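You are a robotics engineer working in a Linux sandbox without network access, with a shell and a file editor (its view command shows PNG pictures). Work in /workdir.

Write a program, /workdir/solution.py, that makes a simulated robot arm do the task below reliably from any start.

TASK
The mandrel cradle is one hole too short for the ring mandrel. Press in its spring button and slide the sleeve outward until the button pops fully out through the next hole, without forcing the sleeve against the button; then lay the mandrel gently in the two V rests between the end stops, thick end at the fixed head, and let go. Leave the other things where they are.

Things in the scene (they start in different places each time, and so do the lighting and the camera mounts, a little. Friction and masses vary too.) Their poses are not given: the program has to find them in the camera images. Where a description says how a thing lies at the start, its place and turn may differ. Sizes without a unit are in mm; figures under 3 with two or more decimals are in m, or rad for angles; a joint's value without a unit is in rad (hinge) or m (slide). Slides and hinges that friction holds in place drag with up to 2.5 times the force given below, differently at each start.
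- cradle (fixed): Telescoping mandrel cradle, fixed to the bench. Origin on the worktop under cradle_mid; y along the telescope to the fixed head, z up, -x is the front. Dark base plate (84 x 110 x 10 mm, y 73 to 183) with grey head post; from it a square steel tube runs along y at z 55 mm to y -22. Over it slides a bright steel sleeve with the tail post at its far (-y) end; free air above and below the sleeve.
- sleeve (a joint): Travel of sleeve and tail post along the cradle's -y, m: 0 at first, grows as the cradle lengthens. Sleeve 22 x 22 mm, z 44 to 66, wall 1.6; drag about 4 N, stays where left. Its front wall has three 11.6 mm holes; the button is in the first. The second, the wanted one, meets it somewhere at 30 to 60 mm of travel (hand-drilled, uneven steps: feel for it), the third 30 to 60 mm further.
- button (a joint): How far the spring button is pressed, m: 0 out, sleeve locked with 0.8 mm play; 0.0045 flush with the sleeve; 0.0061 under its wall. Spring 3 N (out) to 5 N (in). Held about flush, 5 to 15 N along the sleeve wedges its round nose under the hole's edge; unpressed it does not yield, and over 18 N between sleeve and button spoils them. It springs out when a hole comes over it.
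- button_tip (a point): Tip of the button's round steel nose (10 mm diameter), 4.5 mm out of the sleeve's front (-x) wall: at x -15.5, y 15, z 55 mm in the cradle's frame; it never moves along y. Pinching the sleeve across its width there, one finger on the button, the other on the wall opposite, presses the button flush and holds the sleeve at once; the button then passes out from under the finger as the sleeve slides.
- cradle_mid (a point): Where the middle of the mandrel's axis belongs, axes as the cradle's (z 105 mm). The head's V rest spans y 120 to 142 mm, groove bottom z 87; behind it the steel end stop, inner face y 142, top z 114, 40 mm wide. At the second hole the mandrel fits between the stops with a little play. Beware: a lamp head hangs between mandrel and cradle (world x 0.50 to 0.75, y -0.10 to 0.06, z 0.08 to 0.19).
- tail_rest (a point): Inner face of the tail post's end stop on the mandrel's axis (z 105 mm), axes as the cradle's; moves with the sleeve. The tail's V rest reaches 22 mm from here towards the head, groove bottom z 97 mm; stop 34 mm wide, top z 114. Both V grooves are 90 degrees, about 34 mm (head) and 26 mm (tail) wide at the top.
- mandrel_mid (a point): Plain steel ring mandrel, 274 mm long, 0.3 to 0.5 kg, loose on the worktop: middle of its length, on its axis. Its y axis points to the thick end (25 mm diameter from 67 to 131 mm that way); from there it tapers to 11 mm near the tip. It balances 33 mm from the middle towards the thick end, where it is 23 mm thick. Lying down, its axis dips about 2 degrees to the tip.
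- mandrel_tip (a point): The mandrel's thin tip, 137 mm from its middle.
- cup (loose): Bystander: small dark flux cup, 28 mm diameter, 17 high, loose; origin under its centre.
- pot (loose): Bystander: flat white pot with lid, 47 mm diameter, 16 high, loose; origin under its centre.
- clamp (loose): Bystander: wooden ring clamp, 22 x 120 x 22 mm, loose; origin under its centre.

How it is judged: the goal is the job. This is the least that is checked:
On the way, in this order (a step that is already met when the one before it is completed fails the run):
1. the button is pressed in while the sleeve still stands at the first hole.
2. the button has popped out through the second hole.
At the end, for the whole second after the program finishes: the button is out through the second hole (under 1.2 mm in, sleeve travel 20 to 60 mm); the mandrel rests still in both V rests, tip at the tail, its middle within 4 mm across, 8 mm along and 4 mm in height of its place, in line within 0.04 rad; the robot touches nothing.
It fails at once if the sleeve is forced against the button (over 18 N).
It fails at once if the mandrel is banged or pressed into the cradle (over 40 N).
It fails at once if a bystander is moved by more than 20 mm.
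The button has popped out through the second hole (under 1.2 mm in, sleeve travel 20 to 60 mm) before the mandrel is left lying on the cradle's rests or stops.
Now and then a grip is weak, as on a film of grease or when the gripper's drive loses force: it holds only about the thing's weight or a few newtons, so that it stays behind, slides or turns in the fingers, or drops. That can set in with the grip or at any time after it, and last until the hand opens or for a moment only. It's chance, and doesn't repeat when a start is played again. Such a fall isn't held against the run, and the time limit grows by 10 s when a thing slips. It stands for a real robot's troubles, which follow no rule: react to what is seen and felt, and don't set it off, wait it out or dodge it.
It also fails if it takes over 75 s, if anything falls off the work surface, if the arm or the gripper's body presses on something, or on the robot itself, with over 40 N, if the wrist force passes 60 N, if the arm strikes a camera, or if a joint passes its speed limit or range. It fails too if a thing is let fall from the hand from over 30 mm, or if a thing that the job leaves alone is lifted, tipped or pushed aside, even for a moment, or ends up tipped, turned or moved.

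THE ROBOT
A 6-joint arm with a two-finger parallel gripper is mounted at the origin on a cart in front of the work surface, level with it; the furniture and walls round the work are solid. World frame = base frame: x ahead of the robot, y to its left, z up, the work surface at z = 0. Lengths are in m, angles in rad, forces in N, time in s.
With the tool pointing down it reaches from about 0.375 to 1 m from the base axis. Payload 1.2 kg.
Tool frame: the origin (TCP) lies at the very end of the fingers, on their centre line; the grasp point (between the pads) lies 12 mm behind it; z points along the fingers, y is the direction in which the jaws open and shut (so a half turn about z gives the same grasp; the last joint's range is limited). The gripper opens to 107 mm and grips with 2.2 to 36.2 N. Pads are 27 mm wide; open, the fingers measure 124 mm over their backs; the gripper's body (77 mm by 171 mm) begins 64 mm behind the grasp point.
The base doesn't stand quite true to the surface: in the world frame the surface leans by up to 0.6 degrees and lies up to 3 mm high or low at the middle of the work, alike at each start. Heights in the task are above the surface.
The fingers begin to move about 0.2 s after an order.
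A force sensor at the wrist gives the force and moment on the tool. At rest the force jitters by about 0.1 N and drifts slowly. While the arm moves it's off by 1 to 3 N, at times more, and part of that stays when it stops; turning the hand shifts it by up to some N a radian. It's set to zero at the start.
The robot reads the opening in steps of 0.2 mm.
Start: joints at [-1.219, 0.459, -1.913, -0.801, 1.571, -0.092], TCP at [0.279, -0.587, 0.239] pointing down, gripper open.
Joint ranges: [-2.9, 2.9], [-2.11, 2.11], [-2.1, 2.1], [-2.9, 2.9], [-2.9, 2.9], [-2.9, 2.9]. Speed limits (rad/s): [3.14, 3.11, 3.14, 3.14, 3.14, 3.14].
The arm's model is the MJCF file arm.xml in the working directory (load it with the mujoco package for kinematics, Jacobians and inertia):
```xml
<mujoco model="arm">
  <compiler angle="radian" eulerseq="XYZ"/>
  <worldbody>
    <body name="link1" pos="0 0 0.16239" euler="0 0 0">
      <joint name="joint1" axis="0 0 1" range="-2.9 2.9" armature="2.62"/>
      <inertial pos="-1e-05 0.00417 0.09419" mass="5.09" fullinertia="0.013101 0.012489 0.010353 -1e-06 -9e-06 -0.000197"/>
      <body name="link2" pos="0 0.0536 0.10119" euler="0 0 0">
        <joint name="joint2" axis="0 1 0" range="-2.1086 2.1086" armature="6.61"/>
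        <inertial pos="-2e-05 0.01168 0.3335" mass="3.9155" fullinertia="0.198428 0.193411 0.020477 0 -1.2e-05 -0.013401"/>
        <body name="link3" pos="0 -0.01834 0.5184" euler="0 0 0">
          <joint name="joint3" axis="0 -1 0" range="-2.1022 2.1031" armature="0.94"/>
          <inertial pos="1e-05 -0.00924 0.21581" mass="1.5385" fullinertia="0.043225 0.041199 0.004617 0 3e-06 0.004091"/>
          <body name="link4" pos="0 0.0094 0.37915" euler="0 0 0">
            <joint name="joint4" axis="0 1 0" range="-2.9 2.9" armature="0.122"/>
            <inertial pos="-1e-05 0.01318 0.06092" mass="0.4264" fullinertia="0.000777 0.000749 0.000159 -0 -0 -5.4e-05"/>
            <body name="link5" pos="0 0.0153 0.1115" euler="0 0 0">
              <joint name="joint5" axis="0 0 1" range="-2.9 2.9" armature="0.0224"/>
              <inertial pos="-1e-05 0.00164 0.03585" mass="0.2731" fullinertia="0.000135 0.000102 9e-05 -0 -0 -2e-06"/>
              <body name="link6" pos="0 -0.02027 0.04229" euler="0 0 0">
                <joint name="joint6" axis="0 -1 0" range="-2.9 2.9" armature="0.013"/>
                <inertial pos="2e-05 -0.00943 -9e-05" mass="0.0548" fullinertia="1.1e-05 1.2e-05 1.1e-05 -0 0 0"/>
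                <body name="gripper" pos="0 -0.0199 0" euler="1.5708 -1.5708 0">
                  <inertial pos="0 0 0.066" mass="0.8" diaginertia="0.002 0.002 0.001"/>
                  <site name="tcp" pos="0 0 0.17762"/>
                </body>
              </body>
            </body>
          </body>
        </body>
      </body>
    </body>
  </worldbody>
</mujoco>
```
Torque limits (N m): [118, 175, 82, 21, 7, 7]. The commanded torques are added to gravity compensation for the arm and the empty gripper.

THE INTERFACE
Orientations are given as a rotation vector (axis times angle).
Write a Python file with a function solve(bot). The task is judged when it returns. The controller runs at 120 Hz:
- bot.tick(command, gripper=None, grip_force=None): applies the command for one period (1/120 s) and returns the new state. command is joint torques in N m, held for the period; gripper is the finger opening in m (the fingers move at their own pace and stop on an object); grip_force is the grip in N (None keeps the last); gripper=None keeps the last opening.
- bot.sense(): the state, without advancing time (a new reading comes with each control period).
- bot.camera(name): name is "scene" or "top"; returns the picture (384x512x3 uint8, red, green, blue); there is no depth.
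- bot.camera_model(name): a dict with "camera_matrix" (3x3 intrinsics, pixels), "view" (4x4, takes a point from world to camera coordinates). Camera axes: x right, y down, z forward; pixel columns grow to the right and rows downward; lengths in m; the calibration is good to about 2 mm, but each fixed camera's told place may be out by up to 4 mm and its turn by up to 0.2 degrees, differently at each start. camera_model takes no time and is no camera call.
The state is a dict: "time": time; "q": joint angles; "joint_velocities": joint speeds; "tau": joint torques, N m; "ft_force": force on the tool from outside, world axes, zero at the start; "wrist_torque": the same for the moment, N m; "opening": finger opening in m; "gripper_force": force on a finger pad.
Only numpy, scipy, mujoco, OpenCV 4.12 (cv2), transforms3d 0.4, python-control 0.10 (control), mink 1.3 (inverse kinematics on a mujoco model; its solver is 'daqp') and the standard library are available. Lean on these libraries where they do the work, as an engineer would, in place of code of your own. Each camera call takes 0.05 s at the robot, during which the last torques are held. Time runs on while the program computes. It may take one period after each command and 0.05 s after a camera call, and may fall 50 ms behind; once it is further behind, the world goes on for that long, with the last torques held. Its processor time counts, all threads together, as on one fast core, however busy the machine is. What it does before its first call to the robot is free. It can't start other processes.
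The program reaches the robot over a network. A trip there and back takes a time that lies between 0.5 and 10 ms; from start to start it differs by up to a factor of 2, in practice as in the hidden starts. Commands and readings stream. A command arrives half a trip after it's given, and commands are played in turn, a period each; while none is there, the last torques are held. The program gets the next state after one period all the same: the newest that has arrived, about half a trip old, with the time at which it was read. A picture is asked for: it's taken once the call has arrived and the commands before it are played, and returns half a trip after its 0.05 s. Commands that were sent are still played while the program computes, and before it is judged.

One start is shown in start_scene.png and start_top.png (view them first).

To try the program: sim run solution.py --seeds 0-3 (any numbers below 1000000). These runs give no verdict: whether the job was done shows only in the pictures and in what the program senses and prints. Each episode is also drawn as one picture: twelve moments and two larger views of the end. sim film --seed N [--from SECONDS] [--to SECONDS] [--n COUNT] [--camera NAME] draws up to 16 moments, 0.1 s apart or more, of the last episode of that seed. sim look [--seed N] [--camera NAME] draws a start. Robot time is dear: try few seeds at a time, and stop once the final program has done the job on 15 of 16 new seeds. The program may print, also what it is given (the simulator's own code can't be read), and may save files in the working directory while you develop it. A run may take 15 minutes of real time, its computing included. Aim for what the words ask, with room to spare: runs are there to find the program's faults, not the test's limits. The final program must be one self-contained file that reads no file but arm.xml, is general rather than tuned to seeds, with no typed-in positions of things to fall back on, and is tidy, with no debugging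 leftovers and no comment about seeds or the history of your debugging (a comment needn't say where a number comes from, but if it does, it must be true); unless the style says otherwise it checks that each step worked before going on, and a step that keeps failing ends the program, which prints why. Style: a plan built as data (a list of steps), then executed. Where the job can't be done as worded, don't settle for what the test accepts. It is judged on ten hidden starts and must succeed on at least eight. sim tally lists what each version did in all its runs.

View /workdir/start_scene.png

View /workdir/start_top.png

```bash
cd /workdir; ls -la; cat arm.xml; sim --help; sim run --help; sim look --help; sim film --help; nproc
```

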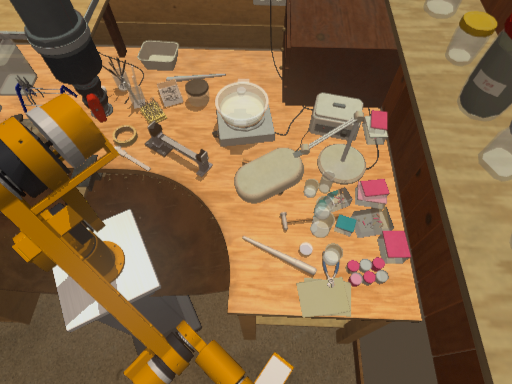

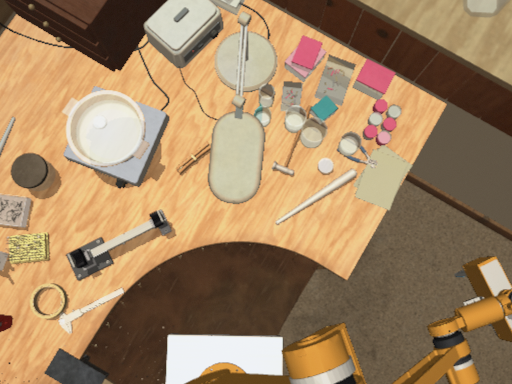

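```text
total 576
drwxr-xr-x  3 agent agent   4096 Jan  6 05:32 .
drwxr-xr-x 23 root  root    4096 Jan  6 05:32 ..
-rw-r--r--  1 agent agent   2074 Jan  1  1970 arm.xml
drwxr-xr-x  2 agent agent   4096 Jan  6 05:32 pics
-rw-r--r--  1 agent agent 272220 Jan  1  1970 start_scene.png
-rw-r--r--  1 agent agent 297924 Jan  1  1970 start_top.png
<mujoco model="arm">
  <compiler angle="radian" eulerseq="XYZ"/>
  <worldbody>
    <body name="link1" pos="0 0 0.16239" euler="0 0 0">
      <joint name="joint1" axis="0 0 1" range="-2.9 2.9" armature="2.62"/>
      <inertial pos="-1e-05 0.00417 0.09419" mass="5.09" fullinertia="0.013101 0.012489 0.010353 -1e-06 -9e-06 -0.000197"/>
      <body name="link2" pos="0 0.0536 0.10119" euler="0 0 0">
        <joint name="joint2" axis="0 1 0" range="-2.1086 2.1086" armature="6.61"/>
        <inertial pos="-2e-05 0.01168 0.3335" mass="3.9155" fullinertia="0.198428 0.193411 0.020477 0 -1.2e-05 -0.013401"/>
        <body name="link3" pos="0 -0.01834 0.5184" euler="0 0 0">
          <joint name="joint3" axis="0 -1 0" range="-2.1022 2.1031" armature="0.94"/>
          <inertial pos="1e-05 -0.00924 0.21581" mass="1.5385" fullinertia="0.043225 0.041199 0.004617 0 3e-06 0.004091"/>
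          <body name="link4" pos="0 0.0094 0.37915" euler="0 0 0">
            <joint name="joint4" axis="0 1 0" range="-2.9 2.9" armature="0.122"/>
            <inertial pos="-1e-05 0.01318 0.06092" mass="0.4264" fullinertia="0.000777 0.000749 0.000159 -0 -0 -5.4e-05"/>
            <body name="link5" pos="0 0.0153 0.1115" euler="0 0 0">
              <joint name="joint5" axis="0 0 1" range="-2.9 2.9" armature="0.0224"/>
              <inertial pos="-1e-05 0.00164 0.03585" mass="0.2731" fullinertia="0.000135 0.000102 9e-05 -0 -0 -2e-06"/>
              <body name="link6" pos="0 -0.02027 0.04229" euler="0 0 0">
                <joint name="joint6" axis="0 -1 0" range="-2.9 2.9" armature="0.013"/>
                <inertial pos="2e-05 -0.00943 -9e-05" mass="0.0548" fullinertia="1.1e-05 1.2e-05 1.1e-05 -0 0 0"/>
                <body name="gripper" pos="0 -0.0199 0" euler="1.5708 -1.5708 0">
                  <inertial pos="0 0 0.066" mass="0.8" diaginertia="0.002 0.002 0.001"/>
                  <site name="tcp" pos="0 0 0.17762"/>
                </body>
              </body>
            </body>
          </body>
        </body>
      </body>
    </body>
  </worldbody>
</mujoco>usage: sim [-h] {run,look,film,tally} ...

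positional arguments:
  {run,look,film,tally}

options:
  -h, --help            show this help message and exit
usage: sim run [-h] [--seeds SEEDS] [--film] program

positional arguments:
  program

options:
  -h, --help     show this help message and exit
  --seeds SEEDS
  --film
usage: sim look [-h] [--seed SEED] [--camera CAMERA]

options:
  -h, --help       show this help message and exit
  --seed SEED
  --camera CAMERA
usage: sim film [-h] [--seed SEED] [--from START] [--to STOP] [--n N]
                [--camera CAMERA]

options:
  -h, --help       show this help message and exit
  --seed SEED
  --from START
  --to STOP
  --n N
  --camera CAMERA
4
```

```bash
cd /workdir; mkdir -p data; cat > grab.py <<'E'
import numpy as np, cv2, time, os, glob
def solve(bot):
    n=len(glob.glob('data/s*.npz'))
    d={}
    for c in ('scene','top'):
        m=bot.camera_model(c)
        d[c]=bot.camera(c); d[c+'_K']=np.array(m['camera_matrix']); d[c+'_V']=np.array(m['view'])
        if n==0: print(m)
    print(bot.sense())
    np.savez('data/s%d_%d.npz'%(n,os.getpid()),**d)
E
sim run grab.py --seeds 0-0; ls data pics; sim look --seed 1; sim look --seed 1 --camera top; ls pics
```

```text
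seed 0: ran (1.4 s)
  peaks (forces smoothed over 0.04 s; joint_speed as a share of its limit): {'wrist_N': 0.02, 'joint_speed': 0.0}
  printed:
    {'camera_matrix': array([[337.95023908,   0.        , 255.63681351],
           [  0.        , 337.95023908, 194.2644023 ],
           [  0.        ,   0.        ,   1.        ]]), 'view': array([[ 0.8980755 , -0.43971773, -0.0104266 , -0.50078682],
           [-0.38595687, -0.77646292, -0.49813916,  0.18880596],
           [ 0.21094475,  0.45139079, -0.86703441,  1.13408274],
           [ 0.        ,  0.        ,  0.        ,  1.        ]])}
    {'camera_matrix': array([[523.01134554,   0.        , 254.02468371],
           [  0.        , 523.01134554, 189.8020515 ],
           [  0.        ,   0.        ,   1.        ]]), 'view': array([[ 0.00401378, -0.99992478,  0.01158978, -0.04725203],
           [-0.98635988, -0.00586597, -0.16449856,  0.55773112],
           [ 0.16455417, -0.01077143, -0.98630923,  1.40567152],
           [ 0.        ,  0.        ,  0.        ,  1.        ]])}
    {'time': 0.1, 'q': array([-1.2194036 ,  0.45912446, -1.91327946, -0.80003374,  1.57079973,
           -0.0923992 ]), 'joint_velocities': array([-2.96379056e-04, -7.23225294e-06, -3.14502398e-04, -1.01105104e-04,
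           -7.07148839e-04, -2.17005909e-04]), 'tau': array([ 4.54651870e-02, -2.10269306e+01,  8.14347018e+00, -1.91733526e+00,
            7.84877548e-03,  5.58577283e-03]), 'ft_force': array([-0.00686265, -0.13932946,  0.05503428]), 'wrist_torque': array([ 0.00410219,  0.00627735, -0.0052799 ]), 'gripper_force': 0.0, 'opening': 0.106722}
1 run
data:
s0_902.npz

pics:
picture: /workdir/pics/look_1.png
picture: /workdir/pics/look_2.png
look_1.png
look_2.png
```

```bash
cd /workdir; cat > grab.py <<'E'
import numpy as np, cv2, time, os, glob
def solve(bot):
    d={}
    for c in ('scene','top'):
        m=bot.camera_model(c)
        d[c]=bot.camera(c); d[c+'_K']=np.array(m['camera_matrix']); d[c+'_V']=np.array(m['view'])
    name='data/g%d_%d.npz'%(time.time()*1000%1e9,os.getpid())
    print(name)
    np.savez(name,**d)
E
sim run grab.py --seeds 1-11 | grep -E "seed|data"; sim tally; python -c "
import cv2
for n in ('look_1','look_2'): print(cv2.imread('pics/'+n+'.png').shape)"
```

View /workdir/pics/look_1.png

```text
seed 1: ran (1.4 s)
    data/g213563965_953.npz
seed 2: ran (1.4 s)
    data/g213565351_954.npz
seed 3: ran (1.4 s)
    data/g213564793_956.npz
seed 4: ran (1.4 s)
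    data/g213565453_955.npz
seed 5: ran (1.4 s)
    data/g213566981_985.npz
seed 6: ran (1.4 s)
    data/g213567754_988.npz
seed 7: ran (1.4 s)
    data/g213568647_996.npz
seed 8: ran (1.4 s)
    data/g213569313_999.npz
seed 9: ran (1.4 s)
    data/g213570604_1017.npz
seed 10: ran (1.4 s)
    data/g213570230_1020.npz
seed 11: ran (1.4 s)
    data/g213571190_1028.npz
version 1, grab.py: 1 runs, on seeds 0; peak wrist force 0 N, highest fall 0 mm, largest shift of a thing to be left alone 0 mm
version 2, grab.py: 11 runs, on seeds 1-11; peak wrist force 0 N, highest fall 0 mm, largest shift of a thing to be left alone 0 mm
The program as it stands hasn't run.
(384, 512, 3)
(384, 512, 3)
```

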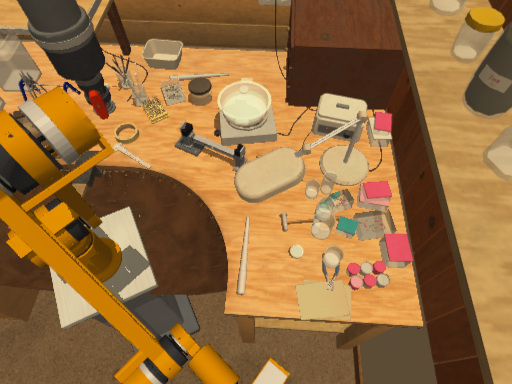

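```bash
cd /workdir/data; mv s0_902.npz s0.npz; i=1; for f in g213563965_953 g213565351_954 g213564793_956 g213565453_955 g213566981_985 g213567754_988 g213568647_996 g213569313_999 g213570604_1017 g213570230_1020 g213571190_1028; do mv $f.npz s$i.npz; i=$((i+1)); done; cd ..
cat > viz.py <<'E'
import numpy as np, cv2
def proj(K,V,P):
    c=P@V[:3,:3].T+V[:3,3]; return (c@K.T)[...,:2]/c[...,2:]
def ortho(d,c,x0,x1,y0,y1,z,res):
    X,Y=np.meshgrid(np.arange(x1,x0,-res),np.arange(y1,y0,-res),indexing='ij')
    uv=proj(d[c+'_K'],d[c+'_V'],np.stack([X,Y,X*0+z],-1)).astype(np.float32)
    return cv2.remap(d[c],uv[...,0],uv[...,1],cv2.INTER_CUBIC)[...,::-1]
if __name__=='__main__':
    D=[np.load('data/s%d.npz'%i) for i in range(12)]
    for c in ('top','scene'):
        ims=[ortho(d,c,.25,.8,-.5,.5,0.02,.0016) for d in D]
        cv2.imwrite('pics/o_%s.png'%c,np.vstack([np.hstack(ims[i:i+3]) for i in range(0,12,3)]))
    for d in D:
        print([ (np.linalg.inv(d[c+'_V'])[:3,3].round(3),d[c+'_K'][0].round(1)) for c in ('top','scene')])
E
python viz.py
```

View /workdir/pics/o_top.png

View /workdir/pics/o_scene.png

```text
[(array([ 0.319, -0.029,  1.479]), array([523.,   0., 254.])), (array([ 0.283, -0.586,  1.072]), array([338. ,   0. , 255.6]))]
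[(array([ 0.321, -0.04 ,  1.476]), array([523.,   0., 254.])), (array([ 0.299, -0.568,  1.077]), array([338. ,   0. , 255.6]))]
[(array([ 0.306, -0.047,  1.503]), array([523.,   0., 254.])), (array([ 0.279, -0.587,  1.083]), array([338. ,   0. , 255.6]))]
[(array([ 0.321, -0.047,  1.498]), array([523.,   0., 254.])), (array([ 0.288, -0.576,  1.087]), array([338. ,   0. , 255.6]))]
[(array([ 0.323, -0.042,  1.473]), array([523.,   0., 254.])), (array([ 0.295, -0.565,  1.096]), array([338. ,   0. , 255.6]))]
[(array([ 0.297, -0.041,  1.503]), array([523.,   0., 254.])), (array([ 0.289, -0.559,  1.074]), array([338. ,   0. , 255.6]))]
[(array([ 0.305, -0.06 ,  1.502]), array([523.,   0., 254.])), (array([ 0.301, -0.559,  1.098]), array([338. ,   0. , 255.6]))]
[(array([ 0.323, -0.03 ,  1.472]), array([523.,   0., 254.])), (array([ 0.27 , -0.581,  1.07 ]), array([338. ,   0. , 255.6]))]
[(array([ 0.296, -0.034,  1.493]), array([523.,   0., 254.])), (array([ 0.267, -0.567,  1.093]), array([338. ,   0. , 255.6]))]
[(array([ 0.293, -0.047,  1.499]), array([523.,   0., 254.])), (array([ 0.281, -0.554,  1.073]), array([338. ,   0. , 255.6]))]
[(array([ 0.309, -0.044,  1.506]), array([523.,   0., 254.])), (array([ 0.27 , -0.566,  1.071]), array([338. ,   0. , 255.6]))]
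[(array([ 0.299, -0.043,  1.473]), array([523.,   0., 254.])), (array([ 0.271, -0.562,  1.094]), array([338. ,   0. , 255.6]))]
```

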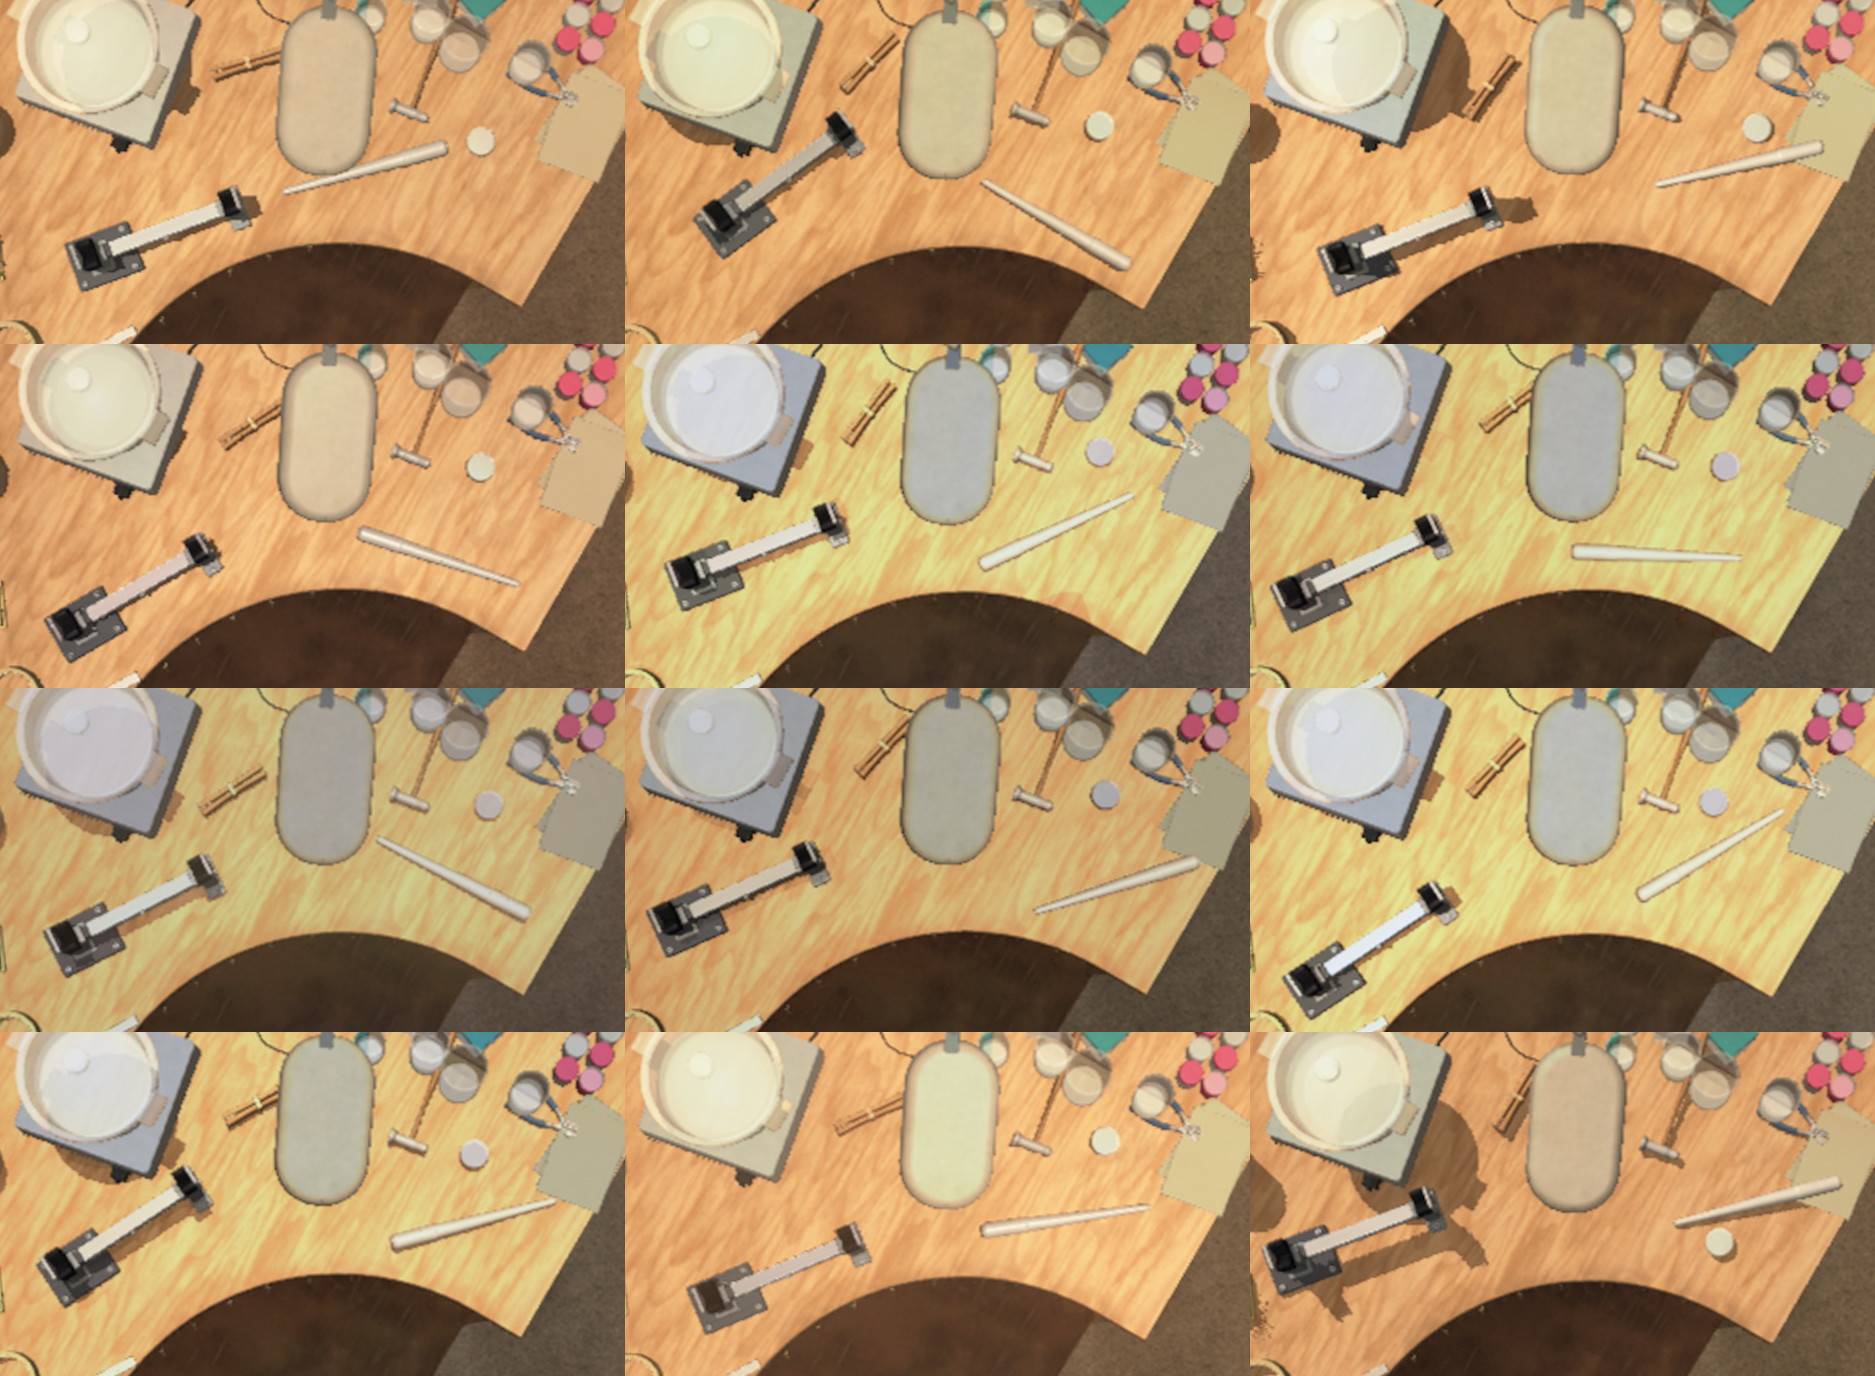

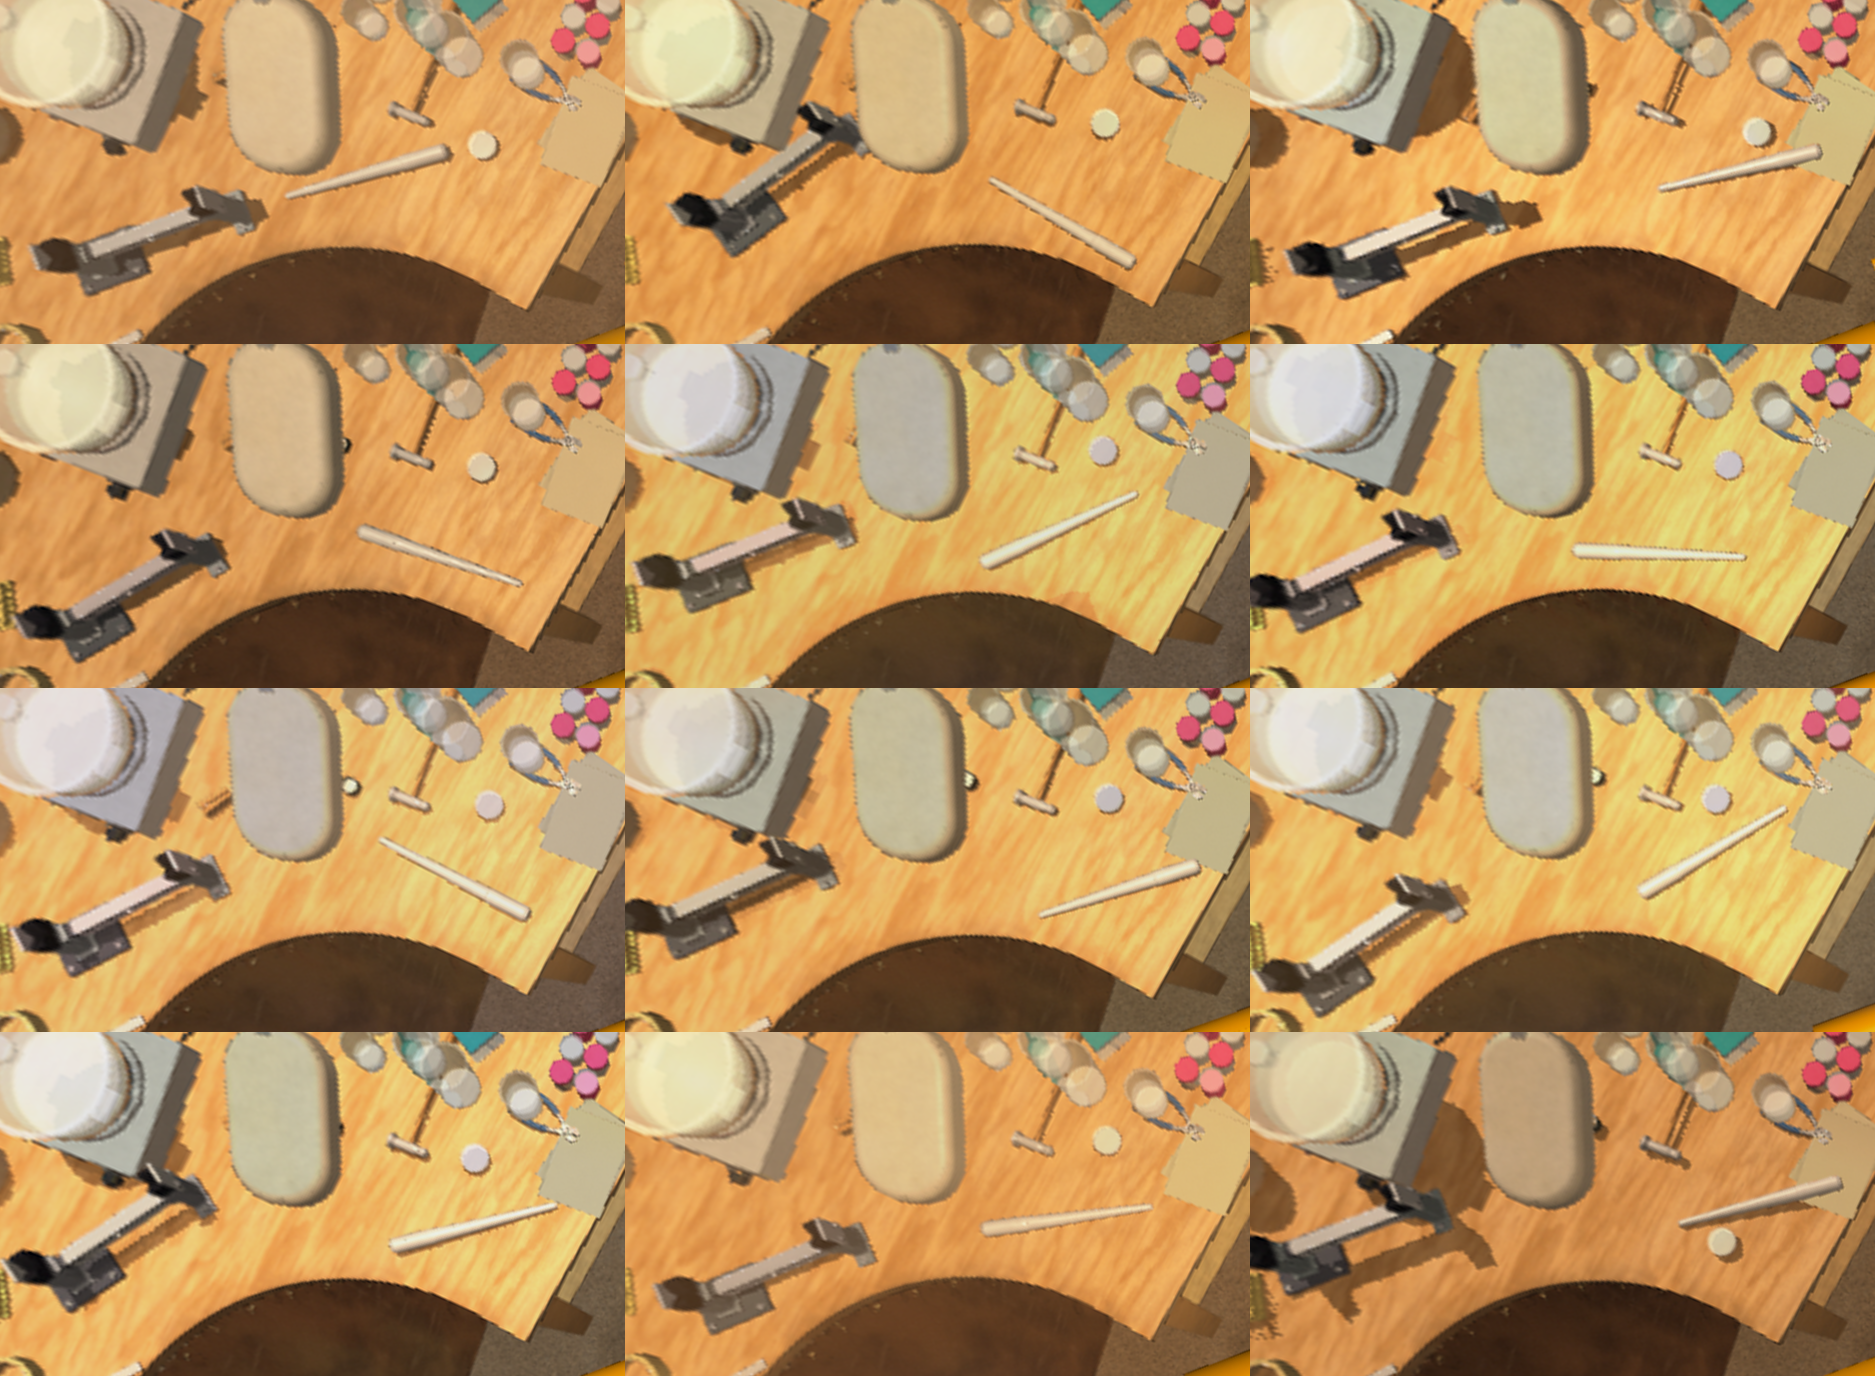

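```bash
cd /workdir; cat > v2.py <<'E'
from viz import *
D=[np.load('data/s%d.npz'%i) for i in range(12)]
rows=[]
for i in (0,1,6,11):
    d=D[i]; r=[]
    for c in ('top','scene'):
        u,v=proj(d[c+'_K'],d[c+'_V'],np.array([.45,.27,.05])).astype(int)
        w=(75,45) if c=='top' else (50,30)
        im=d[c][v-w[1]:v+w[1],u-w[0]:u+w[0],::-1]
        r.append(cv2.resize(im,(900,540),interpolation=cv2.INTER_NEAREST))
    rows.append(np.hstack(r))
cv2.imwrite('pics/z.png',np.vstack(rows))
E
python v2.py
```

View /workdir/pics/z.png

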